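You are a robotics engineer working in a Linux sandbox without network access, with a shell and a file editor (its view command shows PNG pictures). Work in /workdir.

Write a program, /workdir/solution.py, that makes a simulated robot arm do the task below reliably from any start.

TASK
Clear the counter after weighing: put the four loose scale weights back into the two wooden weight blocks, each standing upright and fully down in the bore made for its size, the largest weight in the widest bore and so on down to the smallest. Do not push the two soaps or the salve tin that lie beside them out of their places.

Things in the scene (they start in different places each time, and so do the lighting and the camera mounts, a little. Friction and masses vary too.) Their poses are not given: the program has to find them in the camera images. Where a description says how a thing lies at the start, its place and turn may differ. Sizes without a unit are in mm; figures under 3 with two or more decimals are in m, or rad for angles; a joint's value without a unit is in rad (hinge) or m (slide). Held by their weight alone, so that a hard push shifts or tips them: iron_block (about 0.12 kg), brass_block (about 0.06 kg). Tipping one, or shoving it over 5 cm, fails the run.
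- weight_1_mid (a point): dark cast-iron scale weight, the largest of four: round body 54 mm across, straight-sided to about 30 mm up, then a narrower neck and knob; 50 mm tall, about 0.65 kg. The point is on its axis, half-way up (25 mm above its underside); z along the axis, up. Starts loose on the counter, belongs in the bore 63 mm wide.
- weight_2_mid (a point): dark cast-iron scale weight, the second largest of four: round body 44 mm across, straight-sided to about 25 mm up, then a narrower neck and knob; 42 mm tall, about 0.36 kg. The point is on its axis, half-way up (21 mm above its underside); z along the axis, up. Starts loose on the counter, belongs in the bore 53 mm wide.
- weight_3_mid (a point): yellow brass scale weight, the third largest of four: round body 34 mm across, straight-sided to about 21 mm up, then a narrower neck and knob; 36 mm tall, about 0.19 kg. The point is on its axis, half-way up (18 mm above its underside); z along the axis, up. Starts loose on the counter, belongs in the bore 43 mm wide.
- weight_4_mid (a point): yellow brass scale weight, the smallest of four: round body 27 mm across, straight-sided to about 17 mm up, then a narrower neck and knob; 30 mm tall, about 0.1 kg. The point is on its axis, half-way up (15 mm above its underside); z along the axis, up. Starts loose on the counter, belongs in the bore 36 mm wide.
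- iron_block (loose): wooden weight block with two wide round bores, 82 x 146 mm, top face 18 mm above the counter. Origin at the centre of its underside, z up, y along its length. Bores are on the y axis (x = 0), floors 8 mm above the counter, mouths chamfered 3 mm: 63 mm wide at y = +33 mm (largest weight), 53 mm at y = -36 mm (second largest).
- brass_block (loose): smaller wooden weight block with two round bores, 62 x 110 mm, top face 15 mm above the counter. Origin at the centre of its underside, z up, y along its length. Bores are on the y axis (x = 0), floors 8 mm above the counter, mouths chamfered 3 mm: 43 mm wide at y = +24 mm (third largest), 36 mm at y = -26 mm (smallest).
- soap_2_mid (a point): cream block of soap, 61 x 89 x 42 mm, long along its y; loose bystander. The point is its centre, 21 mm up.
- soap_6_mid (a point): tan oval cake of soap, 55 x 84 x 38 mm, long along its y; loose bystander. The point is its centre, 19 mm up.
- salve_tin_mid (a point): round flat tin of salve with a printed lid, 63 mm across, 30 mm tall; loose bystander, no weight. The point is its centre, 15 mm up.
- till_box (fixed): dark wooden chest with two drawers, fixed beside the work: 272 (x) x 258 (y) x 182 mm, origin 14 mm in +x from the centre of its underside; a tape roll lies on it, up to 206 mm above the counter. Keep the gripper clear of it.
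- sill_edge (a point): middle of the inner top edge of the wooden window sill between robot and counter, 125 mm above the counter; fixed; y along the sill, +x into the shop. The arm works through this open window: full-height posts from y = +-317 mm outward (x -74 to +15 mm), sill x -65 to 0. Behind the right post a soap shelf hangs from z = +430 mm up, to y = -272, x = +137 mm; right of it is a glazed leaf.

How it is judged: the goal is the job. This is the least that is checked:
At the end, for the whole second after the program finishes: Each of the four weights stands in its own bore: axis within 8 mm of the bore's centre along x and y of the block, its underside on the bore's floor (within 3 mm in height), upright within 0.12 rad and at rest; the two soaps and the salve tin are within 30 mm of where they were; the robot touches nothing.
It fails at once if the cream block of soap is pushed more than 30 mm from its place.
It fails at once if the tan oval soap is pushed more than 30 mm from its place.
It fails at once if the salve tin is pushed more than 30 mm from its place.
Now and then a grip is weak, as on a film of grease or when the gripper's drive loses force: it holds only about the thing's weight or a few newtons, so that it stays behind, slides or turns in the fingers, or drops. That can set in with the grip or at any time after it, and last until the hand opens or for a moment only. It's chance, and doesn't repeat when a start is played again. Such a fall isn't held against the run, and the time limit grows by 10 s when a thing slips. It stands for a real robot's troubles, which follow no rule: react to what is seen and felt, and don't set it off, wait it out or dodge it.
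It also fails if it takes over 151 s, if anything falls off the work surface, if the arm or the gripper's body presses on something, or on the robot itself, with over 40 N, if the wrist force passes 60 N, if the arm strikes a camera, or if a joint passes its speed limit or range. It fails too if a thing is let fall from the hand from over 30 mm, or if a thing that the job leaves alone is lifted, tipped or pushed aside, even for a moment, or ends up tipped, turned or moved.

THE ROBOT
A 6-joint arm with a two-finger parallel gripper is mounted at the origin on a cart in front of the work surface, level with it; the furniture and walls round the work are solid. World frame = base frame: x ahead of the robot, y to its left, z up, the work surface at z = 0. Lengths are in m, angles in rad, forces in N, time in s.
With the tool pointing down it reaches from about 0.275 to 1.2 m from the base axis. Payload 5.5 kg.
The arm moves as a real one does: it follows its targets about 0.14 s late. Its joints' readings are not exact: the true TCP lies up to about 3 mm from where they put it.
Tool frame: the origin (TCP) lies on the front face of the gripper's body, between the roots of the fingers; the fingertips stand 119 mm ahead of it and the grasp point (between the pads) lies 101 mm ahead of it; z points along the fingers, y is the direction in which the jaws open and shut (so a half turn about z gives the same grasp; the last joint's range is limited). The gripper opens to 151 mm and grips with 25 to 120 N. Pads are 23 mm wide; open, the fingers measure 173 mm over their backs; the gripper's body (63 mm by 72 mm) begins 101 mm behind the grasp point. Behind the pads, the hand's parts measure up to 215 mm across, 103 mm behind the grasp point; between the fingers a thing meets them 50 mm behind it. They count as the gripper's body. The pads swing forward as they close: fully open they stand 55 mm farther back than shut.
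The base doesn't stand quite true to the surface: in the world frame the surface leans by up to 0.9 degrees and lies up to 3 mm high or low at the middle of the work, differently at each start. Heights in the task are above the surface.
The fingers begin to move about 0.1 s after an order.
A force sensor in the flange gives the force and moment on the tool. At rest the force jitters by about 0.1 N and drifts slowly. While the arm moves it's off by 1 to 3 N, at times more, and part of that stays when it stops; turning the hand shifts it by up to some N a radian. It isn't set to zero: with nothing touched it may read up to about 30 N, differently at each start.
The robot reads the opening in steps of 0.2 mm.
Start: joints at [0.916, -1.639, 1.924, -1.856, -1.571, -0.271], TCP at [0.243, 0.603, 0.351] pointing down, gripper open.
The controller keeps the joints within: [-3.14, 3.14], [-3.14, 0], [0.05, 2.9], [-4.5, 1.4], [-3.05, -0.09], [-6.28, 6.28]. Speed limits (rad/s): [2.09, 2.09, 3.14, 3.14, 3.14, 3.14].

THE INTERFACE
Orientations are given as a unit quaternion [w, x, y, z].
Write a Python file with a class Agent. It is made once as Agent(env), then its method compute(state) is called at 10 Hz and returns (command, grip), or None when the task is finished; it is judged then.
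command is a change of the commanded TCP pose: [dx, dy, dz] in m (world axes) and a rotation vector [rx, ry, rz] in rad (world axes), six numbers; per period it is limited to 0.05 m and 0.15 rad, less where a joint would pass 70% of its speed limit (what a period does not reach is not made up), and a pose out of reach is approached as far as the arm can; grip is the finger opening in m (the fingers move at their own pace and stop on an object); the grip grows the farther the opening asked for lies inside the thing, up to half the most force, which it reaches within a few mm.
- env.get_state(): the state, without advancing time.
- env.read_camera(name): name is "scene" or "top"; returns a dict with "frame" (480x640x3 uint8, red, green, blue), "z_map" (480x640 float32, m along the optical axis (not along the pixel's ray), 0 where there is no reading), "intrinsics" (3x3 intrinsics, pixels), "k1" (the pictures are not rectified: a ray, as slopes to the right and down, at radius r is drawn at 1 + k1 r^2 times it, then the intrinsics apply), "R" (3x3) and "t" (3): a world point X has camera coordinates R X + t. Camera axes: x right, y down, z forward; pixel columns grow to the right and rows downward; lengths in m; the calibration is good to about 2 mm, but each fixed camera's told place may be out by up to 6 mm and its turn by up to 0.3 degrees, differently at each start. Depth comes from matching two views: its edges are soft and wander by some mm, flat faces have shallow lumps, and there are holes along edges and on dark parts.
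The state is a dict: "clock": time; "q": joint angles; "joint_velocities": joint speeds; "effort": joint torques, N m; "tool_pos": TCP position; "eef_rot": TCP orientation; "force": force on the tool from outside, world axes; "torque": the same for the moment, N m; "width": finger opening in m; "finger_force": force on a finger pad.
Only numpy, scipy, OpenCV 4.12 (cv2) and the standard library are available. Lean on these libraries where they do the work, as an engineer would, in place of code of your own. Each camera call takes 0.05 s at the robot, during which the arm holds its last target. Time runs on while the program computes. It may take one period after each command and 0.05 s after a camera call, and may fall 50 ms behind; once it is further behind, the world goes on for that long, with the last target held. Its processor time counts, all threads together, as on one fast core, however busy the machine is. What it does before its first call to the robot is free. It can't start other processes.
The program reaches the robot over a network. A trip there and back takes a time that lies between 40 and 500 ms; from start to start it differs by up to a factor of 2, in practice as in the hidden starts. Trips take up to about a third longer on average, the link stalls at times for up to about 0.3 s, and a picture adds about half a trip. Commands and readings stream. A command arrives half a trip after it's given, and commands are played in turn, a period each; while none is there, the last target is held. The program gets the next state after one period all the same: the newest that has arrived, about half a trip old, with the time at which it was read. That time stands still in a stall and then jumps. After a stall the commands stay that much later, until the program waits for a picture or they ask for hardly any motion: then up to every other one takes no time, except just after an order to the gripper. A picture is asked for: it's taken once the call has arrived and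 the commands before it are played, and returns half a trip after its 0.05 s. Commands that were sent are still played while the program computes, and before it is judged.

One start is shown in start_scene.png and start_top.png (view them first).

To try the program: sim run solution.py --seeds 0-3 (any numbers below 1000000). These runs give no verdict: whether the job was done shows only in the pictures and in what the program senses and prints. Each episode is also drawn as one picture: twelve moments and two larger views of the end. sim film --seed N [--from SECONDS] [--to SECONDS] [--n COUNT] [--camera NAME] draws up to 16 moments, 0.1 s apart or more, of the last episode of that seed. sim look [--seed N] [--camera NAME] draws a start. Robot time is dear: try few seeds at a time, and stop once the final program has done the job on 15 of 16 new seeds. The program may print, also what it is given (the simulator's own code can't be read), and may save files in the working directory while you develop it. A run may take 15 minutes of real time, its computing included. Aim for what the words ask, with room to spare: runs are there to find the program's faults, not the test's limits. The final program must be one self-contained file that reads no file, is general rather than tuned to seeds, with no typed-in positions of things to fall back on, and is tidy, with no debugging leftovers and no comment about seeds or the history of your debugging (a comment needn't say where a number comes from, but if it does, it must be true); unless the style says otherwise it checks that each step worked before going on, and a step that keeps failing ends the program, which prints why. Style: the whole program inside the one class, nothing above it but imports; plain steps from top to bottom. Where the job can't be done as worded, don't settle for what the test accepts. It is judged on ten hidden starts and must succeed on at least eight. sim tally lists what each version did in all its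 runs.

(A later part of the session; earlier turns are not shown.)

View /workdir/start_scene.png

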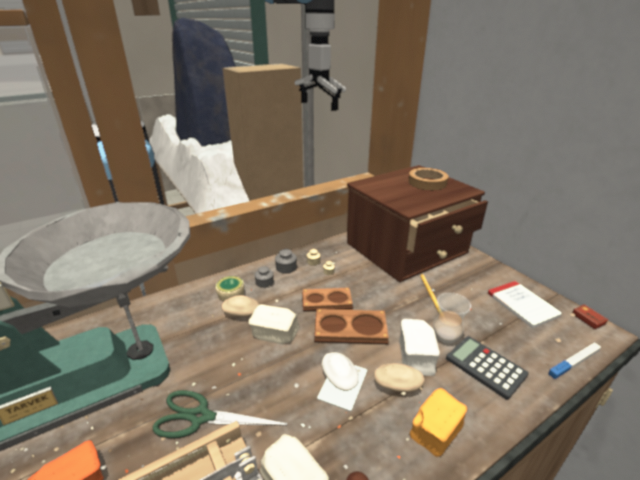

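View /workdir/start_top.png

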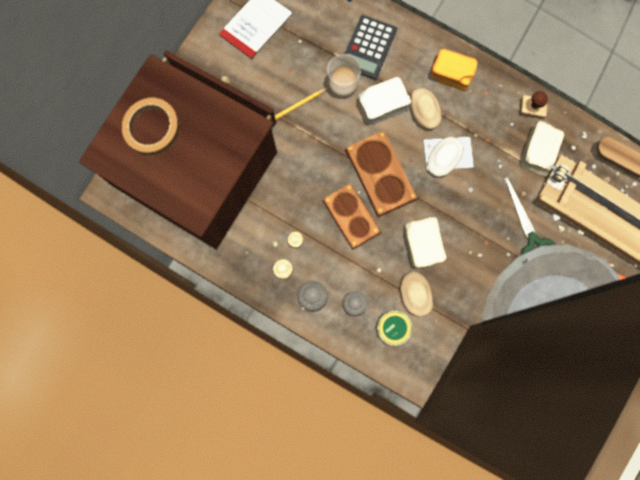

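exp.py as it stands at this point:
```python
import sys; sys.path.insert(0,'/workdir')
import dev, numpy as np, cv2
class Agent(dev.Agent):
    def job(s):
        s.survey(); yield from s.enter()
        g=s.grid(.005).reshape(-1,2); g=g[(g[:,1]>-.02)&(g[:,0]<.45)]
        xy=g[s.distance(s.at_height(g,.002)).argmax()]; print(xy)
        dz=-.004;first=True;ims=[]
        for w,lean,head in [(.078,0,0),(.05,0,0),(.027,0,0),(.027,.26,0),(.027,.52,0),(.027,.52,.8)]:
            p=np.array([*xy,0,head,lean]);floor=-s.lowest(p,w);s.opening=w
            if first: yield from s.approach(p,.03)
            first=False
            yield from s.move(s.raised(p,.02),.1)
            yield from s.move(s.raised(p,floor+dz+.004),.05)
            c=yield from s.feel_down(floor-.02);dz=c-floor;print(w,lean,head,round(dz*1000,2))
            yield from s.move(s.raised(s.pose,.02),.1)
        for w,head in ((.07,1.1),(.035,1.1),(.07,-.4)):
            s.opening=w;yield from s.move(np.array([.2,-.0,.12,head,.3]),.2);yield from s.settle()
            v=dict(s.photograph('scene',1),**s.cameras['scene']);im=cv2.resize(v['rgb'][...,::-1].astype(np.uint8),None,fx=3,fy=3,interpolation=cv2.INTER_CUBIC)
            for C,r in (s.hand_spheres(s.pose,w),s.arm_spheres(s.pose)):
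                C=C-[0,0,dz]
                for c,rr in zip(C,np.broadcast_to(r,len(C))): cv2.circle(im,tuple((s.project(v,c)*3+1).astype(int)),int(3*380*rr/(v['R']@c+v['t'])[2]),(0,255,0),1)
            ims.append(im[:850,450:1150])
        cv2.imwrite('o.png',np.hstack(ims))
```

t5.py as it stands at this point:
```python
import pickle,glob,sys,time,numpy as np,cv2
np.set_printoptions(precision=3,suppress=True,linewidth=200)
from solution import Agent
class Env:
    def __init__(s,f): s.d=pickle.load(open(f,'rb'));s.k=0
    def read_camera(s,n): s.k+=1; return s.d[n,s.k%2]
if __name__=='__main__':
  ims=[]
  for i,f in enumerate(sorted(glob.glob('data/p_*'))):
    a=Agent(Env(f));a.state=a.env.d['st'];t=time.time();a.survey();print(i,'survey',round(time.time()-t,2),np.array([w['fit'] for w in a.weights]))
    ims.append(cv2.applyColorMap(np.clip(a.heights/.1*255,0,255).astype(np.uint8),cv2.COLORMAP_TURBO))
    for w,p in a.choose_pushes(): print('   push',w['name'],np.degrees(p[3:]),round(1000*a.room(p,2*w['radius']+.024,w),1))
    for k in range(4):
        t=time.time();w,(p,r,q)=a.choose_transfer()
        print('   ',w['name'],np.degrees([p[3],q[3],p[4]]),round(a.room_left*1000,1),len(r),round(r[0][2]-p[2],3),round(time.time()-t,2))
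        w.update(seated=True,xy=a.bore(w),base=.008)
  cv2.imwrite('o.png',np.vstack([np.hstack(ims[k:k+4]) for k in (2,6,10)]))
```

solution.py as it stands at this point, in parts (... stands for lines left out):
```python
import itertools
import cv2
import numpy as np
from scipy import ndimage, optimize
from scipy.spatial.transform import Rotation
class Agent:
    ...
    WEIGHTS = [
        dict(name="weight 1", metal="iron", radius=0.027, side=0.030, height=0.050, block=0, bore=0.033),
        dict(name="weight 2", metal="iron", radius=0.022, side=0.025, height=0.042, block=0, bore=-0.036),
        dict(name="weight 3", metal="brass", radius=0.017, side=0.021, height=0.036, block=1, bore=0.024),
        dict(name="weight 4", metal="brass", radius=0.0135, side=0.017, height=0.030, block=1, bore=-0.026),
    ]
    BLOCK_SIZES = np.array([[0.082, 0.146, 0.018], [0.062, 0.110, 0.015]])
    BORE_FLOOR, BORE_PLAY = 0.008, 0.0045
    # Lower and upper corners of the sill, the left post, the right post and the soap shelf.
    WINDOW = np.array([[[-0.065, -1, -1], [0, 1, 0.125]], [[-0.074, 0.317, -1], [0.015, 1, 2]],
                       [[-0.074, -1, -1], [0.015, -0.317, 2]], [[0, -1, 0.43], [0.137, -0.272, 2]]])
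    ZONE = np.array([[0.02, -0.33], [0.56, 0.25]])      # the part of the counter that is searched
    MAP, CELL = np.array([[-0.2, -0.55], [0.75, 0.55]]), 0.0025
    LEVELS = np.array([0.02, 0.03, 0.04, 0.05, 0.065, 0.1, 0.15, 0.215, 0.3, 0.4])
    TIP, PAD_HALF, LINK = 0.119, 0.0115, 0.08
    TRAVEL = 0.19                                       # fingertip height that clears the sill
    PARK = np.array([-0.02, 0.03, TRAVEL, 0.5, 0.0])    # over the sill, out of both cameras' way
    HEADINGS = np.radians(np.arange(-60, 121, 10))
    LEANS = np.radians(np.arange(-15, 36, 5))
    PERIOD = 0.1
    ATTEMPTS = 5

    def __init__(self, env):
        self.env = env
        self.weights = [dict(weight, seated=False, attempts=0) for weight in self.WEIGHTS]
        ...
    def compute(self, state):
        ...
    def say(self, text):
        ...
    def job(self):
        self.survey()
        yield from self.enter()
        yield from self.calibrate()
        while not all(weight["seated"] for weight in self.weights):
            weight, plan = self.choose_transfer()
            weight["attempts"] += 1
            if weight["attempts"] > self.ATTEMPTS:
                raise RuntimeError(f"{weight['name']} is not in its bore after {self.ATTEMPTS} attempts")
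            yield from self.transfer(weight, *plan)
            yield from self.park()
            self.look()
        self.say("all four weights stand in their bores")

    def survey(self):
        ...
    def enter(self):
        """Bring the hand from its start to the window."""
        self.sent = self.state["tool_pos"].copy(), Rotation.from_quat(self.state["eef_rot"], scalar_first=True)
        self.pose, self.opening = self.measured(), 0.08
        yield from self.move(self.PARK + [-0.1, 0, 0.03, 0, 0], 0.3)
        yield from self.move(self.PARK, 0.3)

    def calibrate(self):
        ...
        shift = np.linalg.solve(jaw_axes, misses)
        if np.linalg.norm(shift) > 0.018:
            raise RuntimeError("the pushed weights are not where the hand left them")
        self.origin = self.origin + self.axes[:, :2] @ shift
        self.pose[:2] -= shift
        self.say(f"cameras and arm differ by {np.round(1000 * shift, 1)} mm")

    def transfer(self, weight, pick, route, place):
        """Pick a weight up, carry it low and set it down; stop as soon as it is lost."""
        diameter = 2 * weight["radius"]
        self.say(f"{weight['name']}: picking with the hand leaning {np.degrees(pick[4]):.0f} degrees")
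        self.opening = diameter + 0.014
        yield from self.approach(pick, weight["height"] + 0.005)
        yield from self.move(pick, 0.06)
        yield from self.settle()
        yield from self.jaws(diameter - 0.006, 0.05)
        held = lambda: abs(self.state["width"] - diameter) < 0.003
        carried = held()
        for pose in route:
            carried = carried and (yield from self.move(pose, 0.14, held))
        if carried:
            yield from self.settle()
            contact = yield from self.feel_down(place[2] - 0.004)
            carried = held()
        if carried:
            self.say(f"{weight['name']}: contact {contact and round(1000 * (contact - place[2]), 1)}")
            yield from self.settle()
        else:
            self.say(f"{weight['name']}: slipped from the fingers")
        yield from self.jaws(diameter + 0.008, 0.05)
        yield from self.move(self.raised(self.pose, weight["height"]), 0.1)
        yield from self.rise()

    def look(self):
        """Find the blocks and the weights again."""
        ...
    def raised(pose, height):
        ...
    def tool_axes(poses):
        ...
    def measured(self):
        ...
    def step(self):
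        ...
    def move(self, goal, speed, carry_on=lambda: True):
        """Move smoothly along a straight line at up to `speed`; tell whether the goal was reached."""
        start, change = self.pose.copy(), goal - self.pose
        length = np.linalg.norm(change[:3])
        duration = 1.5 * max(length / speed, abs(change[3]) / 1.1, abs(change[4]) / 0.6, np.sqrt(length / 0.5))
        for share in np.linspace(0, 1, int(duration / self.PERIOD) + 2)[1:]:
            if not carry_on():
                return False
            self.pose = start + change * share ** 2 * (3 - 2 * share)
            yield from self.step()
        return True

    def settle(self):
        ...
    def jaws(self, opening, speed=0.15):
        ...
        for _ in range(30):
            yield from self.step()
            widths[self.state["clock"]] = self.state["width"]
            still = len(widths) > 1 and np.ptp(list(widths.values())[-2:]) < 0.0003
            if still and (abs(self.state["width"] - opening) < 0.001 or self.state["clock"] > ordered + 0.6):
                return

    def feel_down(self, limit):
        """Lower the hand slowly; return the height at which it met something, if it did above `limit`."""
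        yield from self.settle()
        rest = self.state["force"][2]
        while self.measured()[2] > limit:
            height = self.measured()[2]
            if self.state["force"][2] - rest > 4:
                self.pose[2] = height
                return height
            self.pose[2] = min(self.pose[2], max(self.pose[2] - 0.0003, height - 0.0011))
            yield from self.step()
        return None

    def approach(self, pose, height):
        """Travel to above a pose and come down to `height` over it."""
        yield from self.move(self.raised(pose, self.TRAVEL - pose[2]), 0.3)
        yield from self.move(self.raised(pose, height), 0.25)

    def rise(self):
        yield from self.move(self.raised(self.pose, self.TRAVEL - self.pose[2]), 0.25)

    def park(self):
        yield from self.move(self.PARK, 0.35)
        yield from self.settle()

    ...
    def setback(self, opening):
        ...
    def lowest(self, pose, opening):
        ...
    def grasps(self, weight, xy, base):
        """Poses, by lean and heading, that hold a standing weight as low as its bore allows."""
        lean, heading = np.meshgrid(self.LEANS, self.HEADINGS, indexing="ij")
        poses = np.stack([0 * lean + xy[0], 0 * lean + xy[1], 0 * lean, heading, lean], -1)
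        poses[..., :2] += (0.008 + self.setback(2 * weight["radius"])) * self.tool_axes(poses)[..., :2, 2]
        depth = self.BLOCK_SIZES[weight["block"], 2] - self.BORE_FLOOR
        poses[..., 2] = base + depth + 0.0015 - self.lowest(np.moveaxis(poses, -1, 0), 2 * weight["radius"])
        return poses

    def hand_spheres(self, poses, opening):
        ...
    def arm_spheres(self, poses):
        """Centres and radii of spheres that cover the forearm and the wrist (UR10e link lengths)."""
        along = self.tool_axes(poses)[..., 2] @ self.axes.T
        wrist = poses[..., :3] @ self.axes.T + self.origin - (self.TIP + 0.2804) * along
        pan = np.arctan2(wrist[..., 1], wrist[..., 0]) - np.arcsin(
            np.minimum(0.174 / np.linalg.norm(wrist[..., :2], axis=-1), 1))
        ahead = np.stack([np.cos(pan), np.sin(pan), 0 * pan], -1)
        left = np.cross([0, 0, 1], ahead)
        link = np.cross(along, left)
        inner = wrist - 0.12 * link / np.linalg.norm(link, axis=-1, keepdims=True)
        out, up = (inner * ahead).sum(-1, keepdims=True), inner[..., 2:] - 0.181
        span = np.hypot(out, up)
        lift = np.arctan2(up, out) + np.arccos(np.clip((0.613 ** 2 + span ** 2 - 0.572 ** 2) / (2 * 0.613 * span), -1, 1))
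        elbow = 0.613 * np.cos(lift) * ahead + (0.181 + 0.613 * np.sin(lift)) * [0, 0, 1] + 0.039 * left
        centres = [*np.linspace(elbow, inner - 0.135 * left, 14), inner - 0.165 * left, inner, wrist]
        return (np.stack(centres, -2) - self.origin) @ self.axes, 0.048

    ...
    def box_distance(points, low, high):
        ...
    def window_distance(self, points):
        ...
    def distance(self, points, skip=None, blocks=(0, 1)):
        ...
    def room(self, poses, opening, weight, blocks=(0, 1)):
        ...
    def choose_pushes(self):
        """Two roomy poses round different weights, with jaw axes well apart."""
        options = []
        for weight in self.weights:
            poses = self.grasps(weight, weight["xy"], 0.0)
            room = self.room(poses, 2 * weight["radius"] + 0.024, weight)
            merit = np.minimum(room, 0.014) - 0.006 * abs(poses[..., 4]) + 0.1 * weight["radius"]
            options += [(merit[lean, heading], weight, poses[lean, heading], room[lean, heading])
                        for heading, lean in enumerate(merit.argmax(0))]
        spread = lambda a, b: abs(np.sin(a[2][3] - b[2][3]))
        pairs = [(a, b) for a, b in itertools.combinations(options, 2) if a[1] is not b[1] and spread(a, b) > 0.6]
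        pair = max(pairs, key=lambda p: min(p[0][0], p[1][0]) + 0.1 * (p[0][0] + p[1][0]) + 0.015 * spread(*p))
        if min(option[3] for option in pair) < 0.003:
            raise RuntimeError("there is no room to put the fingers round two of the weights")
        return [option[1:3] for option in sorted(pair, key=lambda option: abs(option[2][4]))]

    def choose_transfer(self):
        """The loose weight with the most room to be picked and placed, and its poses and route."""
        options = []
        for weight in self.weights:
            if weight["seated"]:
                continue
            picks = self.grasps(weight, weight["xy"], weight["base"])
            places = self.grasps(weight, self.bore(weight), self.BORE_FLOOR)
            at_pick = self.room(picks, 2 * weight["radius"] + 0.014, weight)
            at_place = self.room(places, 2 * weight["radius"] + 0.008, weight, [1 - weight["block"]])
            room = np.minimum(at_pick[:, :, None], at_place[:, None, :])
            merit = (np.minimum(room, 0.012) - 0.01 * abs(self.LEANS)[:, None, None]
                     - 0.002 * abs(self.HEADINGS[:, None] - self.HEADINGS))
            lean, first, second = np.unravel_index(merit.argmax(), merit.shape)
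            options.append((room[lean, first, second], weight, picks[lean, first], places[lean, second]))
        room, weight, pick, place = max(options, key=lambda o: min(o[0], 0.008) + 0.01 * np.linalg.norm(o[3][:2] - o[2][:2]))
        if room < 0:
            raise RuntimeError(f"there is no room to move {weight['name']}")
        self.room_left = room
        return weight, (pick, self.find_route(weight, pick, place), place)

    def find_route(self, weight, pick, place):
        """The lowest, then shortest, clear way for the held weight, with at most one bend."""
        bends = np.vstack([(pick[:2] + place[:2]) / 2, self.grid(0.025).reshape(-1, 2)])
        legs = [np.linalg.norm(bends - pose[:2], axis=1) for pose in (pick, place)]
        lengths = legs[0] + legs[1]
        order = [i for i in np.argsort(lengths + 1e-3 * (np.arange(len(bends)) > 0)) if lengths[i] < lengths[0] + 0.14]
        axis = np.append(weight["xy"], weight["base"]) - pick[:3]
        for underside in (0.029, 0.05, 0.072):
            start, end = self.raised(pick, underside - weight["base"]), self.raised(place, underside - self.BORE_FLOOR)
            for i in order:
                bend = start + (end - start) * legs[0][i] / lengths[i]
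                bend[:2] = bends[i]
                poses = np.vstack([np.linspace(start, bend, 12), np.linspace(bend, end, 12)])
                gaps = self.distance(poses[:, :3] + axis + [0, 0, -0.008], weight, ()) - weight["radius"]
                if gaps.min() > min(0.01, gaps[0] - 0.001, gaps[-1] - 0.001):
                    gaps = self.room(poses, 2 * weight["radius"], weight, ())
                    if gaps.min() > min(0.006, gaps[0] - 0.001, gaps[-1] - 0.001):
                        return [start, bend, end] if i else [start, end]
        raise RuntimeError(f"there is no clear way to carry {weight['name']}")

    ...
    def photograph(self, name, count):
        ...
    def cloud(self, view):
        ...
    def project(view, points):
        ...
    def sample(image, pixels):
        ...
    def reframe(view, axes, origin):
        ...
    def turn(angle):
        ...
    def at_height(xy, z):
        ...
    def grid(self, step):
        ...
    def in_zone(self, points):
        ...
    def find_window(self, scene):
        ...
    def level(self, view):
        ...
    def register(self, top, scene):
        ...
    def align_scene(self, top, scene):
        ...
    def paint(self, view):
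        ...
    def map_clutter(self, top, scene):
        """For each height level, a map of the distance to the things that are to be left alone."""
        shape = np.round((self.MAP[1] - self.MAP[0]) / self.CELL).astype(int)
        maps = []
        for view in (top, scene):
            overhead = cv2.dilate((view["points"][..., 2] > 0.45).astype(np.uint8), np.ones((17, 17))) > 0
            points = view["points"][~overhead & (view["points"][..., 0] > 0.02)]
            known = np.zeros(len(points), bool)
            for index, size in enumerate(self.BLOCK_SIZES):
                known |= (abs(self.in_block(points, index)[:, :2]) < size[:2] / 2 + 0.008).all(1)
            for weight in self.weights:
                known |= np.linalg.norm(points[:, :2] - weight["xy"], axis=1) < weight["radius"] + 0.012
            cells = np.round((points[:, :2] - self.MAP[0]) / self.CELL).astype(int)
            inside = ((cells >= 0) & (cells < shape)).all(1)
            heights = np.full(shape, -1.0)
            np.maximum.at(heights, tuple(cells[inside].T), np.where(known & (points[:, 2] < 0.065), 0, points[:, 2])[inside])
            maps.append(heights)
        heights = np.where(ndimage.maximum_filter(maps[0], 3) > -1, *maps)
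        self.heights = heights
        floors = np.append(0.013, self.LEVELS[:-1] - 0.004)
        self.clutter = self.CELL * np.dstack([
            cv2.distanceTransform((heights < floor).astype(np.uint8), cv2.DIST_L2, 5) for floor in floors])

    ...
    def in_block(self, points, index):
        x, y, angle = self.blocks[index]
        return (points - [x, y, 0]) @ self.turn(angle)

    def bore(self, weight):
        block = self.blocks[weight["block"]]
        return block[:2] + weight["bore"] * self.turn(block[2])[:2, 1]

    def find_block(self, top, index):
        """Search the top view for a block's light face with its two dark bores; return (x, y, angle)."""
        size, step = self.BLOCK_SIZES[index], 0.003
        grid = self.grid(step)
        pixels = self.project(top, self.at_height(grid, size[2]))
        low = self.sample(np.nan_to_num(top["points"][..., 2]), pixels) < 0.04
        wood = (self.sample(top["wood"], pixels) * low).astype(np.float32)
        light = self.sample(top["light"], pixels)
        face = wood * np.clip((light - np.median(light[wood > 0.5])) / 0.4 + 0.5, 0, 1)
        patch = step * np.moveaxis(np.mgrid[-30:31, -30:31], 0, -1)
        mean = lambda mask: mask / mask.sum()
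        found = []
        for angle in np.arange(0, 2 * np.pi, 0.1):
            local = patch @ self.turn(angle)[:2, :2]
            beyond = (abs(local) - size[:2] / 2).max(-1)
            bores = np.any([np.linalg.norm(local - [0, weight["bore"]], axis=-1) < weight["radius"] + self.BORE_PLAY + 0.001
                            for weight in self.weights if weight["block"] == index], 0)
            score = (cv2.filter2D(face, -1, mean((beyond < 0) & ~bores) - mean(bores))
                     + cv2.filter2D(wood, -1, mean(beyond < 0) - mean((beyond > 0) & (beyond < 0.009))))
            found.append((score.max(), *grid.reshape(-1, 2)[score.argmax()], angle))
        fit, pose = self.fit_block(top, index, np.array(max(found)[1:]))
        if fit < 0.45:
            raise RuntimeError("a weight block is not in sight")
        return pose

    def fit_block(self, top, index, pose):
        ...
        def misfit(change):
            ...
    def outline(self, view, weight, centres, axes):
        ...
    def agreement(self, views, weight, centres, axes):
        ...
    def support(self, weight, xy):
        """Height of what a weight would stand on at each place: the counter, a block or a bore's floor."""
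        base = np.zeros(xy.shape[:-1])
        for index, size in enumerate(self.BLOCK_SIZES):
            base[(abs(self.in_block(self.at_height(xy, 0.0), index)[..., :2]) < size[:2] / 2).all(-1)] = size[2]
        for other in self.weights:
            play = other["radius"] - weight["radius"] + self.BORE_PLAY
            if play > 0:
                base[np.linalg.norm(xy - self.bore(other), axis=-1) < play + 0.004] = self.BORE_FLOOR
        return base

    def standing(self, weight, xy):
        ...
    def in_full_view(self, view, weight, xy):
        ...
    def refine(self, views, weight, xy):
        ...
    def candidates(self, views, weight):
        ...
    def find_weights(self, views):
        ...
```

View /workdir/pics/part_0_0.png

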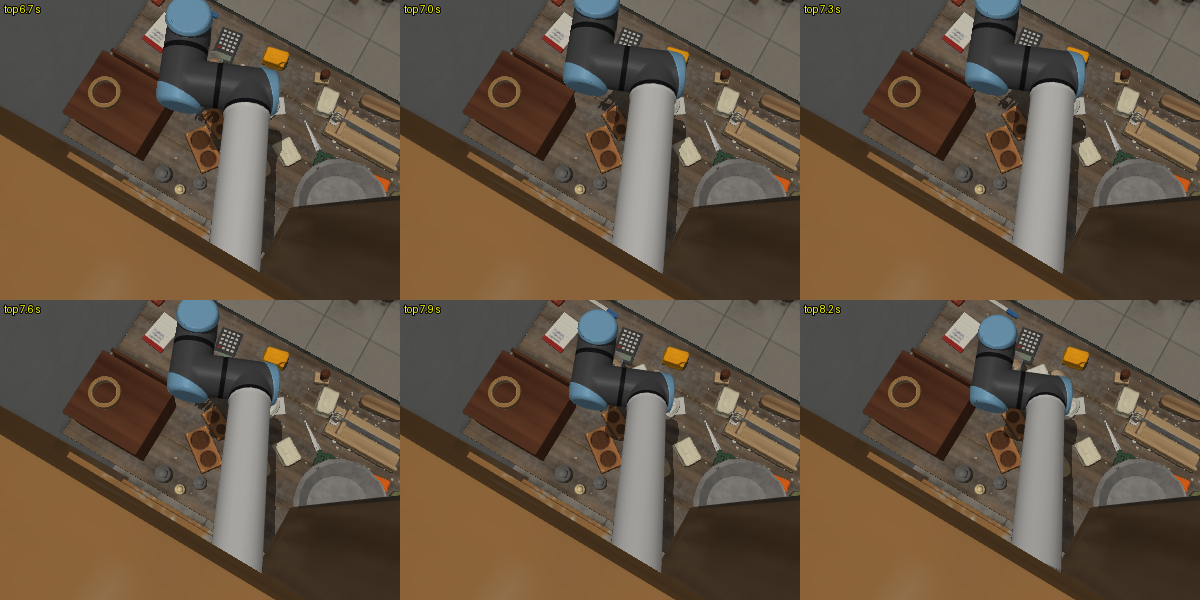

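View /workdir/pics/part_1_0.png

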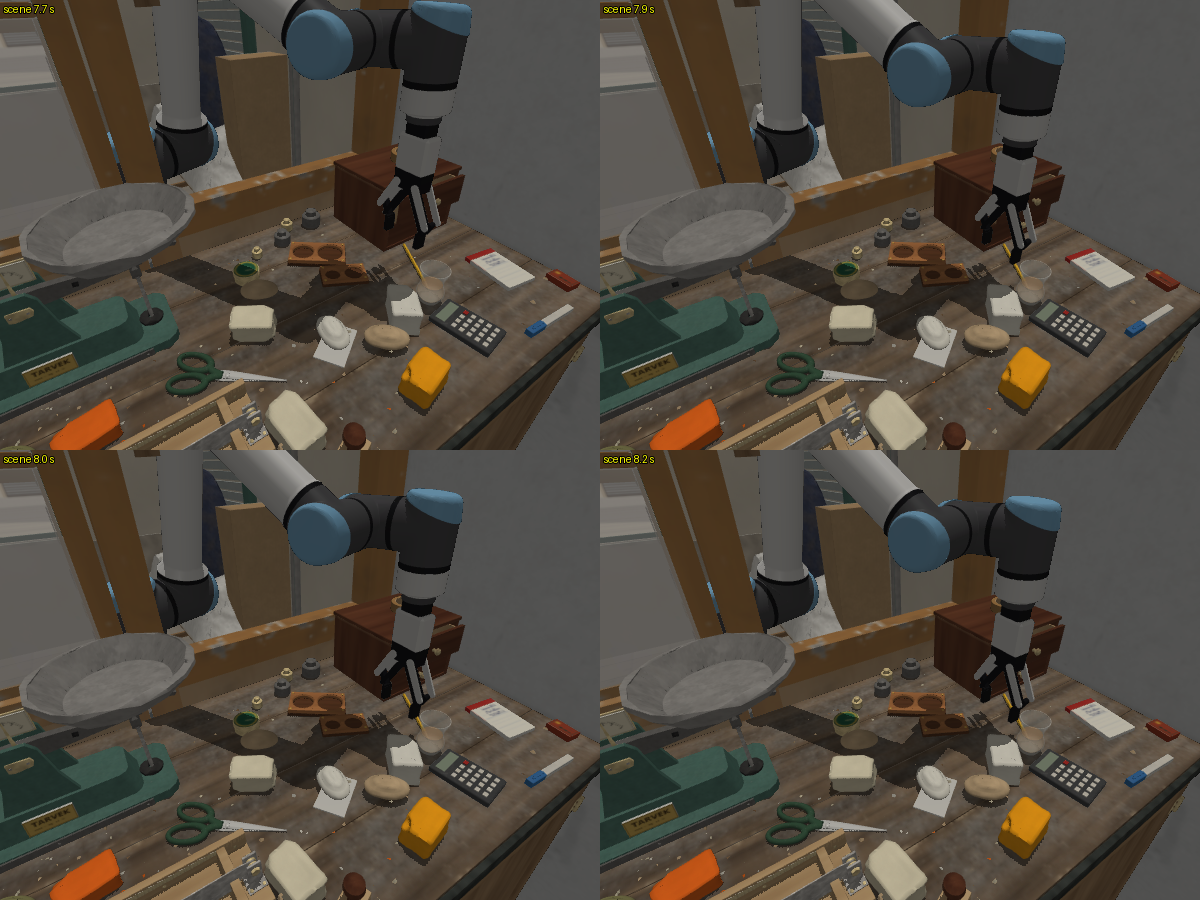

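```bash
cd /workdir; rm o.png; python3 - <<'E'
s=open('solution.py').read()
s=s.replace("[[0, -1, 0.43], [0.137","[[-0.02, -1, 0.43], [0.137")
s=s.replace("@ self.axes, 0.048","@ self.axes, np.append(np.linspace(0.062, 0.048, 14), [0.048] * 3)")
open('solution.py','w').write(s)
s=open('exp.py').read()
s=s.replace("xy=g[s.distance(s.at_height(g,.002)).argmax()]; print(xy)","""T=[(.078,0,0),(.05,0,0),(.027,0,0),(.027,.26,0),(.027,.52,0),(.027,.52,-.4)]
        R=np.min([s.room(np.c_[g,0*g[:,0],0*g[:,0]+h,0*g[:,0]+l],w,None) for w,l,h in T[:3]],0);xy=g[R.argmax()];print(xy,R.max())
        R=np.min([s.room(np.c_[g,0*g[:,0],0*g[:,0]+h,0*g[:,0]+l],w,None) for w,l,h in T[2:]],0);xy2=g[R.argmax()];print(xy2,R.max())""")
s=s.replace("for w,lean,head in [(.078,0,0),(.05,0,0),(.027,0,0),(.027,.26,0),(.027,.52,0),(.027,.52,.8)]:","for k,(w,lean,head) in enumerate(T[:3]+T[2:]):\n            if k==3: yield from s.rise();xy=xy2;first=True")
s=s.replace("[.2,-.0,.12,head,.3]","[.15,.0,.12,head,.3]").replace("        for w,head in (","        yield from s.rise()\n        for w,head in (")
s=s.replace("s.opening=w;yield from s.move(np.array(","s.opening=w;print(s.room(np.array([.15,.0,.12,head,.3]),w,None));yield from s.move(np.array(")
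open('exp.py','w').write(s)
E
cat > t7.py <<'E'
from t5 import *
a=Agent(Env(sorted(glob.glob('data/p_*'))[2]));a.state=a.env.d['st'];a.survey();s=a
g=s.grid(.005).reshape(-1,2); g=g[(g[:,1]>-.02)&(g[:,0]<.45)]
T=[(.078,0,0),(.05,0,0),(.027,0,0),(.027,.26,0),(.027,.52,0),(.027,.52,-.4)]
for t in (T[:3],T[2:]):
    R=np.min([s.room(np.c_[g,0*g[:,0],0*g[:,0]+h,0*g[:,0]+l],w,None) for w,l,h in t],0);print(g[R.argmax()],R.max())
for w,head in ((.07,1.1),(.035,1.1),(.07,-.4)): print(s.room(np.array([.15,.0,.12,head,.3]),w,None))
E
python3 t7.py
```

```text
[0.445 0.235] 0.006607252212006032
[0.445 0.24 ] 0.011134251771608181
0.037276402311827765
0.037276402311827765
0.020862003574246647
```

```bash
cd /workdir; sed -i 's/(g\[:,0\]<.45)/(g[:,0]<.25)\&(g[:,1]<.11)/; s/,0\*g\[:,0\],0\*g/,0*g[:,0]+.005,0*g/' t7.py exp.py; python3 t7.py
```

```text
[0.22 0.08] 0.005850284034982238
[ 0.055 -0.02 ] -0.006386098870275483
0.037276402311827765
0.037276402311827765
0.020862003574246647
```

```bash
cd /workdir; sed -i 's/T\[2:\]/T[3:5]/g; s/g\[:,1\]>-.02/g[:,1]>-.12/' t7.py exp.py; python3 t7.py && sim run exp.py --seeds 0
```

```text
[0.22 0.08] 0.005850284034982238
[ 0.06 -0.11] 0.003051904790578961
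0.037276402311827765
0.037276402311827765
0.020862003574246647
seed 0: ran (36.57 s, 1.42 s of it while the program computed)
  peaks (forces smoothed over 0.04 s; joint_speed as a share of its limit): {'wrist_N': 25.17, 'joint_speed': 0.37}
  printed:
    tag 326047520
    [0.18  0.075] 0.007240185268512948
    [ 0.06 -0.11] 0.0030629637286615115
    0.078 0 0 -4.9
    0.05 0 0 -5.05
    0.027 0 0 -5.08
    0.027 0.26 0 -6.83
    0.027 0.52 0 -6.86
    0.03815731594491054
    0.03815731594491054
    0.022000210007701367
seed 0 drawn, picture: /workdir/pics/film_17_0.png
1 run
```

View /workdir/o.png

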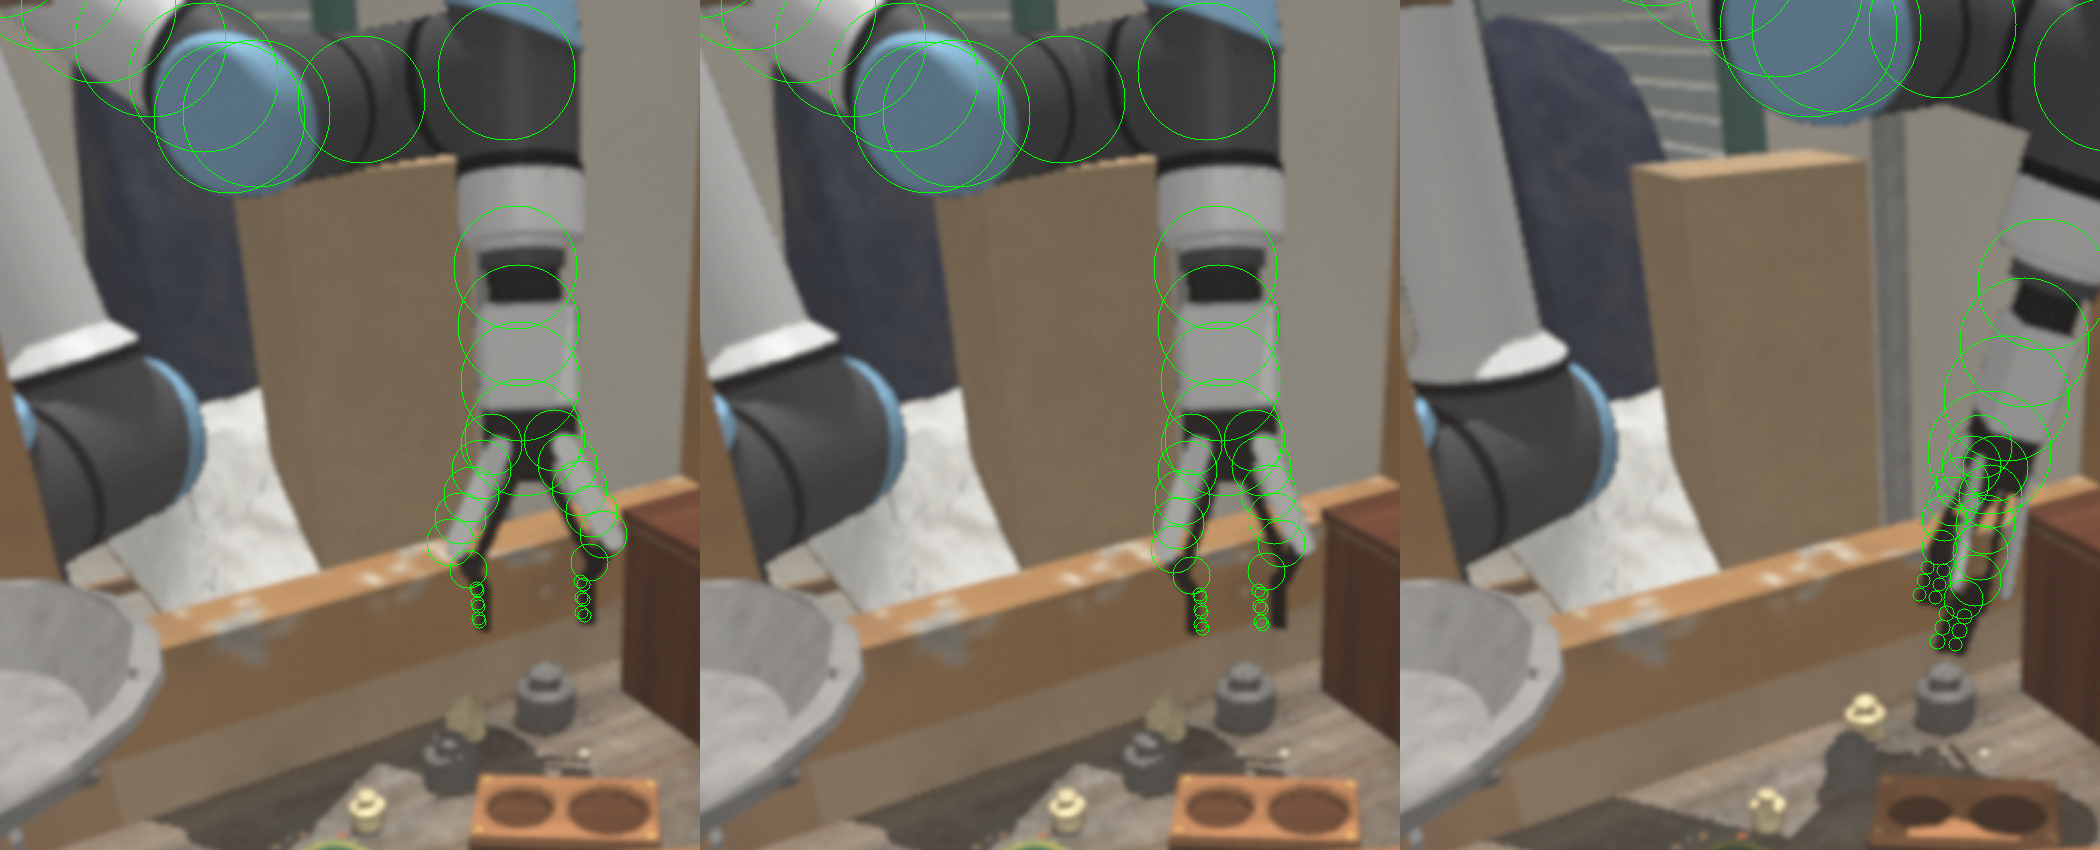

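```bash
cd /workdir; cat > ed.py <<'E'
import re
def setfn(s,name,new):
    m=re.search(r'(    @staticmethod\n)?    def %s\(.*?(?=\n    (def |@static|# ---)|\Z)'%name,s,re.S)
    assert m,name
    return s[:m.start()]+new.strip('\n')+'\n'+s[m.end():]
def rep(s,a,b):
    assert s.count(a)==1,(a,s.count(a)); return s.replace(a,b)
E
cat > e1.py <<'E'
from ed import *
s=open('solution.py').read()
s=setfn(s,'transfer','''
    def transfer(self, weight, pick, route, place):
        """Pick a weight up, carry it low and set it down; stop as soon as it is lost."""
        diameter = 2 * weight["radius"]
        self.opening = diameter + 0.014
        yield from self.approach(pick, weight["height"] + 0.005)
        yield from self.move(pick, 0.08)
        yield from self.settle()
        yield from self.jaws(diameter - 0.004, 0.06)
        held = lambda: self.state["finger_force"] > 0.5 or self.state["width"] > diameter - 0.002
        carried = held() and (yield from self.move(route[0], 0.08, held))
        yield from self.settle()
        for pose in route[1:] + [self.raised(place, self.depth(weight) + 0.003)]:
            carried = carried and (yield from self.move(pose, 0.13, held))
        if carried:
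            contact = yield from self.feel_down(place[2] - 0.008, held)
            yield from self.settle()
            self.say(f"{weight['name']}: contact {contact and round(1000 * (contact - place[2]), 1)}")
        if not held():
            self.say(f"{weight['name']} slipped from the fingers")
        yield from self.jaws(diameter + 0.008, 0.06)
        yield from self.rise()
''')
s=rep(s,"def feel_down(self, limit):","def feel_down(self, limit, carry_on=lambda: True):")
s=rep(s,"while self.measured()[2] > limit:","while self.measured()[2] > limit and carry_on():")
s=rep(s,"abs(change[3]) / 1.1, abs(change[4]) / 0.6, np.sqrt(length / 0.5))","abs(change[3]) / 1.25, abs(change[4]) / 0.7, np.sqrt(length / 0.7))")
s=rep(s,"self.TRAVEL - pose[2]), 0.3)","self.TRAVEL - pose[2]), 0.4)")
s=rep(s,"self.raised(pose, height), 0.25)","self.raised(pose, height), 0.3)")
s=rep(s,"self.TRAVEL - self.pose[2]), 0.25)","self.TRAVEL - self.pose[2]), 0.3)")
s=rep(s,"self.move(self.PARK, 0.35)","self.move(self.PARK, 0.4)")
s=rep(s,"""        yield from self.move(self.PARK + [-0.1, 0, 0.03, 0, 0], 0.3)
        yield from self.move(self.PARK, 0.3)
""","""        yield from self.move(self.PARK, 0.35)
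""")
s=rep(s,"""        depth = self.BLOCK_SIZES[weight["block"], 2] - self.BORE_FLOOR
        poses[..., 2] = base + depth + 0.0015 -""","""        poses[..., 2] = base + self.depth(weight) + 0.0015 -""")
s=rep(s,"    def find_block(",'''    def depth(self, weight):
        return self.BLOCK_SIZES[weight["block"], 2] - self.BORE_FLOOR

    def find_block(''')
s=setfn(s,'distance','''
    def distance(self, points, weights, blocks=(0, 1)):
        """Distance to the nearest of the window, the clutter and the given weights and blocks."""
        cells = np.clip(np.round((points[..., :2] - self.MAP[0]) / self.CELL).astype(int), 0,
                        np.array(self.clutter.shape[:2]) - 1)
        clutter = np.hypot(self.clutter[cells[..., 0], cells[..., 1]], np.maximum(points[..., 2:] - self.LEVELS, 0))
        gaps = [self.window_distance(points), clutter.min(-1), *[self.weight_distance(points, w) for w in weights]]
        for index in blocks:
            size = self.BLOCK_SIZES[index]
            gaps.append(self.box_distance(self.in_block(points, index), size * [-0.5, -0.5, -1], size * [0.5, 0.5, 1]))
        return np.min(gaps, 0)

    @staticmethod
    def weight_distance(points, weight):
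        aside = np.linalg.norm(points[..., :2] - weight["xy"], axis=-1) - weight["radius"]
        return np.hypot(np.maximum(aside, 0), np.maximum(points[..., 2] - weight["base"] - weight["height"], 0))

    def others(self, weight):
        return [other for other in self.weights if other is not weight]
''')
s=setfn(s,'room','''
    def room(self, poses, opening, weights, blocks=(0, 1)):
        """Clearance of the hand at each pose, and of the arm, less 10 mm, there and on its way there."""
        centres, radii = self.hand_spheres(poses, opening)
        hand = (self.distance(centres, weights, blocks) - radii).min(-1)
        above = self.raised(poses, self.TRAVEL - poses[..., 2])
        centres, radii = self.arm_spheres(np.stack([poses, above, 0.7 * above + 0.3 * self.PARK]))
        return np.minimum(hand, (self.window_distance(centres) - radii).min((0, -1)) - 0.01)
''')
s=rep(s,'+ 0.024, weight)','+ 0.024, self.others(weight))')
s=setfn(s,'choose_transfer','''
    def pair_up(self, at_pick, at_place):
        """Best merit for a move, given the room at both ends, and its lean and two headings as indices."""
        room = np.minimum(at_pick[:, :, None], at_place[:, None, :])
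        merit = (np.minimum(room, 0.012) - 0.008 * abs(self.LEANS)[:, None, None]
                 - 0.002 * abs(self.HEADINGS[:, None] - self.HEADINGS))
        best = np.unravel_index(merit.argmax(), merit.shape)
        return merit[best], room[best], best

    def choose_weight(self):
        """The first weight of the order in which the loose ones are least in each other's way."""
        loose = [weight for weight in self.weights if not weight["seated"]]
        merits = {}
        for weight in loose:
            rest = [other for other in loose if other is not weight]
            seated = [other for other in self.weights if other["seated"]]
            ends = []
            for poses, opening, blocks in self.ends(weight):
                ends.append((self.room(poses, opening, seated, blocks), *self.hand_spheres(poses, opening)))
            line = self.at_height(np.linspace(weight["xy"], self.bore(weight), 15), 0.0)
            for done in itertools.product((False, True), repeat=len(rest)):
                layout = [dict(other, xy=self.bore(other), base=self.BORE_FLOOR) if moved else other
                          for other, moved in zip(rest, done)]
                rooms = [np.min([room] + [(self.weight_distance(centres, other) - radii).min(-1) for other in layout], 0)
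                         for room, centres, radii in ends]
                in_the_way = sum(self.weight_distance(line, other).min() < weight["radius"] + 0.008 for other in layout)
                before = frozenset(other["name"] for other, moved in zip(rest, done) if moved)
                merits[weight["name"], before] = -np.exp(-self.pair_up(*rooms)[0] / 0.004) - 0.3 * in_the_way
        total = lambda order: sum(merits[weight["name"], frozenset(other["name"] for other in order[:i])]
                                  for i, weight in enumerate(order))
        return max(itertools.permutations(loose), key=total)[0]

    def ends(self, weight):
        """Poses, jaw opening and blocks to keep off, for picking a weight and for putting it in its bore."""
        under = [index for index in range(2) if weight["base"] == 0 or not self.over_block(weight["xy"], index)]
        return [(self.grasps(weight, weight["xy"], weight["base"]), 2 * weight["radius"] + 0.014, under),
                (self.grasps(weight, self.bore(weight), self.BORE_FLOOR), 2 * weight["radius"] + 0.008, [1 - weight["block"]])]

    def free_spots(self, weight):
        """Clear places on the counter, in the top camera's sight, nearest to the weight first."""
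        spots = self.grid(0.03).reshape(-1, 2)
        spots = spots[(self.distance(self.at_height(spots, 0.0), self.others(weight)) > weight["radius"] + 0.015)
                      & (spots[:, 0] > 0.09)]
        return spots[np.argsort(np.linalg.norm(spots - weight["xy"], axis=1))][:16]

    def plan_transfer(self, weight):
        """Pick pose, route and place pose: to the bore or, if no one grasp suits both ends, to a free spot."""
        others = self.others(weight)
        (picks, at_pick), (places, at_place) = [(poses, self.room(poses, opening, others, blocks))
                                                for poses, opening, blocks in self.ends(weight)]
        options = [(*self.pair_up(at_pick, at_place), places, self.BORE_FLOOR)]
        if options[0][1] < 0.003:
            for spot in self.free_spots(weight):
                stops = self.grasps(weight, spot, 0.0)
                at_stop = self.room(stops, 2 * weight["radius"] + 0.014, others)
                merit, room, best = self.pair_up(at_pick, at_stop)
                options.append((min(merit, self.pair_up(at_stop, at_place)[0]) - 0.003, room, best, stops, 0.0))
        _, room, (lean, first, second), places, floor = max(options, key=lambda option: option[0])
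        if room < -0.002:
            raise RuntimeError(f"there is no room to move {weight['name']}")
        self.say(f"{weight['name']}: to {'its bore' if floor else 'a free spot'}, {1000 * room:.0f} mm of room, "
                 f"{np.degrees([self.LEANS[lean], self.HEADINGS[first], self.HEADINGS[second]])}")
        pick, place = picks[lean, first], places[lean, second]
        return pick, self.find_route(weight, pick, place, floor), place
''')
s=rep(s,"def find_route(self, weight, pick, place):","def find_route(self, weight, pick, place, floor):")
s=rep(s,"underside - self.BORE_FLOOR)","underside - floor)")
s=rep(s,"[0, 0, -0.008], weight, ())","[0, 0, -0.008], self.others(weight), ())")
s=rep(s,'2 * weight["radius"], weight, ())','2 * weight["radius"], self.others(weight), ())')
s=rep(s,"weight, plan = self.choose_transfer()","weight = self.choose_weight()")
s=rep(s,"self.transfer(weight, *plan)","self.transfer(weight, *self.plan_transfer(weight))")
s=rep(s,"base[(abs(self.in_block(self.at_height(xy, 0.0), index)[..., :2]) < size[:2] / 2).all(-1)] = size[2]","base[self.over_block(xy, index)] = size[2]")
s=rep(s,"known |= (abs(self.in_block(points, index)[:, :2]) < size[:2] / 2 + 0.008).all(1)","known |= self.over_block(points[:, :2], index, 0.008)")
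s=rep(s,"            for index, size in enumerate(self.BLOCK_SIZES):\n                known","            for index in range(2):\n                known")
s=rep(s,"    def bore(",'''    def over_block(self, xy, index, margin=0.0):
        local = self.in_block(self.at_height(xy, 0.0), index)[..., :2]
        return (abs(local) < self.BLOCK_SIZES[index, :2] / 2 + margin).all(-1)

    def bore(''')
s=rep(s,"np.arange(-15, 36, 5)","np.arange(-15, 41, 5)")
open('solution.py','w').write(s)
s=open('t5.py').read()
s=s[:s.index("    for w,p in a.choose_pushes")]+'''    for w,p in a.choose_pushes(): print('   push',w['name'],np.degrees(p[3:]),round(1000*a.room(p,2*w['radius']+.024,a.others(w)),1))
    while not all(w['seated'] for w in a.weights):
        t=time.time();w=a.choose_weight();p,r,q=a.plan_transfer(w)
        print('            ',len(r),round(r[0][2]-p[2],3),round(time.time()-t,2))
        if np.linalg.norm(q[:2]-a.bore(w))<.015: w.update(seated=True,xy=a.bore(w),base=.008)
        else: w.update(xy=q[:2])
  cv2.imwrite('o.png',np.vstack([np.hstack(ims[k:k+4]) for k in (2,6,10)]))
'''
open('t5.py','w').write(s)
E
python3 e1.py; OMP_NUM_THREADS=1 python3 t5.py
```

```text
0 survey 2.57 [0.714 0.716 0.743 0.714]
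   push weight 1 [100.   0.] 16.0
   push weight 2 [10. 15.] 13.2
  0.0 s  weight 2: to its bore, 13 mm of room, [40. 40. 40.]
             2 0.029 0.15
  0.0 s  weight 1: to a free spot, 12 mm of room, [ 15. -60.   0.]
             2 0.029 0.28
  0.0 s  weight 1: to its bore, 9 mm of room, [35. 40. 30.]
             2 0.029 0.11
  0.0 s  weight 4: to its bore, 12 mm of room, [ 30. -10.  10.]
             3 0.029 0.06
  0.0 s  weight 3: to its bore, 13 mm of room, [30.  0.  0.]
             3 0.029 0.04
1 survey 3.36 [0.724 0.749 0.77  0.744]
   push weight 1 [100.   5.] 16.4
   push weight 4 [10. 25.] 18.6
  0.0 s  weight 2: to its bore, 11 mm of room, [ 35. 110.  40.]
             2 0.029 0.24
  0.0 s  weight 1: to its bore, 4 mm of room, [ 25. -50.  20.]
             2 0.029 0.16
  0.0 s  weight 3: to its bore, 12 mm of room, [35. 50. 70.]
             2 0.029 0.1
  0.0 s  weight 4: to its bore, 9 mm of room, [ 25.   0. -10.]
             2 0.029 0.07
2 survey 3.18 [0.668 0.647 0.633 0.729]
   push weight 1 [-30.   0.] 14.0
   push weight 2 [60. 30.] 13.9
  0.0 s  weight 4: to its bore, 15 mm of room, [30. 20. 20.]
             2 0.029 0.18
  0.0 s  weight 3: to its bore, 6 mm of room, [ 20. -10.  20.]
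             2 0.029 0.13
  0.0 s  weight 2: to its bore, 16 mm of room, [30. 70. 70.]
             2 0.029 0.1
  0.0 s  weight 1: to its bore, 11 mm of room, [15. 90. 10.]
             2 0.029 0.07
3 survey 3.11 [0.721 0.702 0.733 0.739]
   push weight 1 [-30.   0.] 15.5
   push weight 3 [60.  5.] 15.6
  0.0 s  weight 4: to its bore, 13 mm of room, [25. 70. 50.]
             2 0.029 0.24
  0.0 s  weight 3: to its bore, 11 mm of room, [ 25.  70. -10.]
             3 0.072 0.38
  0.0 s  weight 1: to its bore, 17 mm of room, [15. 40. 40.]
             2 0.029 0.1
  0.0 s  weight 2: to its bore, 11 mm of room, [ 25.   0. -20.]
             2 0.029 0.07
4 survey 3.09 [0.655 0.672 0.782 0.762]
   push weight 1 [-30.  10.] 11.9
   push weight 2 [60. 20.] 19.0
  0.0 s  weight 4: to its bore, 14 mm of room, [40. 30. 30.]
             2 0.029 0.2
  0.0 s  weight 3: to its bore, 6 mm of room, [40.  0.  0.]
             2 0.072 0.31
  0.0 s  weight 2: to its bore, 14 mm of room, [30. 10. 10.]
             2 0.029 0.08
  0.0 s  weight 1: to its bore, 12 mm of room, [ 25. 100.  20.]
             2 0.029 0.06
5 survey 3.19 [0.662 0.687 0.759 0.734]
   push weight 4 [ 0. 10.] 12.9
   push weight 2 [80. 30.] 17.2
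  0.0 s  weight 4: to its bore, 14 mm of room, [35. 40. 60.]
             2 0.072 0.48
  0.0 s  weight 3: to its bore, 9 mm of room, [ 40.  30. -10.]
Traceback (most recent call last):
  File "/workdir/t5.py", line 14, in <module>
    t=time.time();w=a.choose_weight();p,r,q=a.plan_transfer(w)
                                            ~~~~~~~~~~~~~~~^^^
  File "/workdir/solution.py", line 415, in plan_transfer
    return pick, self.find_route(weight, pick, place, floor), place
                 ~~~~~~~~~~~~~~~^^^^^^^^^^^^^^^^^^^^^^^^^^^^
  File "/workdir/solution.py", line 435, in find_route
    raise RuntimeError(f"there is no clear way to carry {weight['name']}")
RuntimeError: there is no clear way to carry weight 3
```

```bash
cd /workdir; cat > e2.py <<'E'
from ed import *
s=open('solution.py').read()
s=rep(s,"min((0, -1)) - 0.01)","min((0, -1)) - 0.005)")
s=rep(s,"less 10 mm","less 5 mm")
s=setfn(s,'find_route','''
    def find_route(self, weight, pick, place, floor):
        """A clear way for the held weight with at most one bend, kept low so that a drop does no harm."""
        bends = np.vstack([(pick[:2] + place[:2]) / 2, self.grid(0.025).reshape(-1, 2)])
        legs = np.array([np.linalg.norm(bends - pose[:2], axis=1) for pose in (pick, place)])
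        near = legs.sum(0) < legs[:, 0].sum() + 0.15
        bends, legs = bends[near], legs[:, near]
        others, routes = self.others(weight), []
        for underside in (0.029, 0.05, 0.072):
            start, end = self.raised(pick, underside - weight["base"]), self.raised(place, underside - floor)
            middles = start + np.outer(legs[0] / (legs.sum(0) + 1e-6), end - start)
            middles[:, :2] = bends
            poses = np.vstack([np.linspace(start, middles, 10), np.linspace(middles, end, 10)])
            foot = self.at_height(poses[..., :2], underside - 0.008)
            foot[..., :2] -= (0.008 + self.setback(2 * weight["radius"])) * self.tool_axes(poses)[..., :2, 2]
            gaps = (self.distance(foot, others, ()) - weight["radius"]).min(0)
            gaps[(self.distance(foot, others, ()) > 0.001).all(0) & (underside > 0.06)] = 1
            gaps = np.minimum(gaps, self.room(poses, 2 * weight["radius"], others, ()).min(0))
            costs = legs.sum(0) + 0.02 * (np.arange(len(bends)) > 0) + 6 * underside + 40 * np.maximum(0.009 - gaps, 0)
            best = costs.argmin()
            routes.append((costs[best], gaps[best], [start, middles[best], end] if best else [start, end]))
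            if gaps[best] > 0.005:
                break
        _, gap, route = min(routes, key=lambda option: option[0])
        if gap < -0.002:
            raise RuntimeError(f"there is no clear way to carry {weight['name']}")
        return route
''')
s=rep(s,'''            gaps = (self.distance(foot, others, ()) - weight["radius"]).min(0)
            gaps[(self.distance(foot, others, ()) > 0.001).all(0) & (underside > 0.06)] = 1
''','''            gaps = self.distance(foot[..., None, :] + rim, others, ()).min((0, 2))
''')
s=rep(s,'''        others, routes = self.others(weight), []
''','''        others, routes = self.others(weight), []
        rim = weight["radius"] * self.turn(np.arange(12) * np.pi / 6)[..., 0]
''')
s=rep(s,"underside - 0.008)","underside - 0.005)")
s=rep(s,"gap < -0.002","gap < 0.001")
s=rep(s,"if room < -0.002","if room < 0")
open('solution.py','w').write(s)
E
python3 e2.py; OMP_NUM_THREADS=1 python3 t5.py | paste -s -d' ' | sed 's/ \+/ /g; s/\([0-9]* survey\)/\n\1/g; s/0.0 s/\n   /g'
```

```text

0 survey 3.28 [0.714 0.716 0.743 0.714] push weight 1 [90. 10.] 16.0 push weight 2 [-10. 15.] 14.8 
    weight 2: to its bore, 13 mm of room, [40. 40. 40.] 2 0.029 0.42 
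    weight 1: to a free spot, 12 mm of room, [10. 50. 40.] 2 0.029 0.5 
    weight 1: to its bore, 11 mm of room, [30. 30. 20.] 2 0.029 0.33 
    weight 3: to its bore, 14 mm of room, [25. 10. 10.] 2 0.029 0.23 
    weight 4: to its bore, 6 mm of room, [ 30. -10. -10.] 2 0.029 0.21 
1 survey 3.37 [0.724 0.749 0.77 0.744] push weight 1 [60. 0.] 15.3 push weight 2 [-30. 0.] 12.1 
    weight 2: to its bore, 11 mm of room, [ 35. 110. 50.] 2 0.029 0.33 
    weight 1: to its bore, 9 mm of room, [ 25. -60. 20.] 3 0.029 0.26 
    weight 3: to its bore, 15 mm of room, [35. 50. 70.] 2 0.029 0.18 
    weight 4: to its bore, 9 mm of room, [ 25. -10. -20.] 2 0.029 0.13 
2 survey 2.08 [0.668 0.647 0.633 0.729] push weight 1 [-30. 0.] 14.0 push weight 2 [60. 30.] 13.9 
    weight 3: to its bore, 9 mm of room, [ 20. -10. 30.] 2 0.029 0.33 
    weight 2: to its bore, 16 mm of room, [30. 70. 70.] 2 0.029 0.15 
    weight 4: to its bore, 9 mm of room, [ 30. 0. -10.] 3 0.029 0.2 
    weight 1: to its bore, 12 mm of room, [15. 90. 10.] 2 0.029 0.15 
3 survey 2.17 [0.721 0.702 0.733 0.739] push weight 1 [-30. 0.] 15.5 push weight 3 [60. 5.] 18.8 
    weight 4: to its bore, 13 mm of room, [25. 70. 60.] 2 0.029 0.26 
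    weight 2: to its bore, 12 mm of room, [20. 30. 30.] 2 0.029 0.15 
    weight 3: to its bore, 12 mm of room, [ 25. 70. -10.] 3 0.05 0.32 
    weight 1: to its bore, 11 mm of room, [10. 10. 10.] 2 0.029 0.15 
4 survey 2.1 [0.655 0.672 0.782 0.762] push weight 1 [-30. 10.] 13.7 push weight 2 [60. 15.] 17.1 
    weight 4: to its bore, 14 mm of room, [40. 30. 30.] 2 0.029 0.27 
    weight 3: to its bore, 7 mm of room, [30. 20. 20.] 3 0.029 0.23 
    weight 2: to its bore, 12 mm of room, [25. 20. 20.] 2 0.029 0.14 
    weight 1: to its bore, 12 mm of room, [ 20. 100. 20.] 2 0.029 0.12 
5 survey 2.11 [0.662 0.687 0.759 0.734] push weight 4 [0. 5.] 12.6 push weight 2 [80. 25.] 16.8 
    weight 4: to its bore, 14 mm of room, [30. 50. 50.] 3 0.029 0.27 
    weight 3: to its bore, 9 mm of room, [ 35. 30. -10.] 3 0.072 0.61 
    weight 1: to its bore, 11 mm of room, [35. 50. 90.] 2 0.029 0.17 
    weight 2: to its bore, 8 mm of room, [35. 80. 90.] 2 0.029 0.09 
6 survey 2.03 [0.677 0.712 0.799 0.79 ] push weight 2 [60. 5.] 11.8 push weight 4 [-20. 15.] 14.9 
    weight 2: to its bore, 10 mm of room, [30. 60. 20.] 2 0.029 0.23 
    weight 1: to its bore, 14 mm of room, [30. 0. 0.] 3 0.029 0.23 
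    weight 3: to a free spot, 11 mm of room, [ -5. -20. -60.] 2 0.029 0.25 
    weight 4: to its bore, 16 mm of room, [25. 0. 0.] 2 0.029 0.11 
    weight 3: to its bore, 12 mm of room, [ 20. -60. 0.] 2 0.029 0.12 
7 survey 1.92 [0.677 0.688 0.77 0.722] push weight 2 [-20. 0.] 21.4 push weight 4 [70. 0.] 19.9 
    weight 2: to its bore, 8 mm of room, [ 25. 120. 70.] 2 0.029 0.25 
    weight 1: to its bore, 13 mm of room, [ 20. -10. -10.] 2 0.072 0.57 
    weight 3: to its bore, 16 mm of room, [30. 40. 80.] 2 0.029 0.18 
    weight 4: to its bore, 11 mm of room, [ 15. -40. -10.] 2 0.029 0.13 
8 survey 1.82 [0.568 0.626 0.748 0.733] push weight 2 [-60. 0.] 13.7 push weight 4 [30. 10.] 15.1 
    weight 4: to its bore, 12 mm of room, [35. 70. 50.] 2 0.029 0.22 
    weight 3: to its bore, 7 mm of room, [30. 30. 20.] 3 0.029 0.19 
    weight 2: to its bore, 11 mm of room, [25. 50. 50.] 3 0.029 0.14 
    weight 1: to its bore, 6 mm of room, [20. 50. 30.] 3 0.029 0.11 
9 survey 1.93 [0.677 0.635 0.794 0.789] push weight 3 [60. 30.] 18.6 push weight 4 [ 0. 40.] 17.1 
    weight 4: to its bore, 12 mm of room, [30. 30. 50.] 2 0.029 0.25 
    weight 3: to its bore, 11 mm of room, [ 30. 50. -10.] 3 0.05 0.34 
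    weight 2: to its bore, 2 mm of room, [15. 50. 50.] 3 0.029 0.28 
    weight 1: to a free spot, 2 mm of room, [ 0. 70. 60.] 2 0.029 0.31 
    weight 1: to its bore, 2 mm of room, [10. 50. 50.] 2 0.029 0.23 
10 survey 1.91 [0.704 0.645 0.724 0.774] push weight 1 [100. 15.] 17.0 push weight 2 [ 0. 30.] 17.1 
    weight 1: to its bore, 3 mm of room, [ 20. -40. -10.]
Traceback (most recent call last):
  File "/workdir/t5.py", line 14, in <module>
    t=time.time();w=a.choose_weight();p,r,q=a.plan_transfer(w)
                                            ~~~~~~~~~~~~~~~^^^
  File "/workdir/solution.py", line 415, in plan_transfer
    return pick, self.find_route(weight, pick, place, floor), place
                 ~~~~~~~~~~~~~~~^^^^^^^^^^^^^^^^^^^^^^^^^^^^
  File "/workdir/solution.py", line 441, in find_route
    raise RuntimeError(f"there is no clear way to carry {weight['name']}")
RuntimeError: there is no clear way to carry weight 1
```

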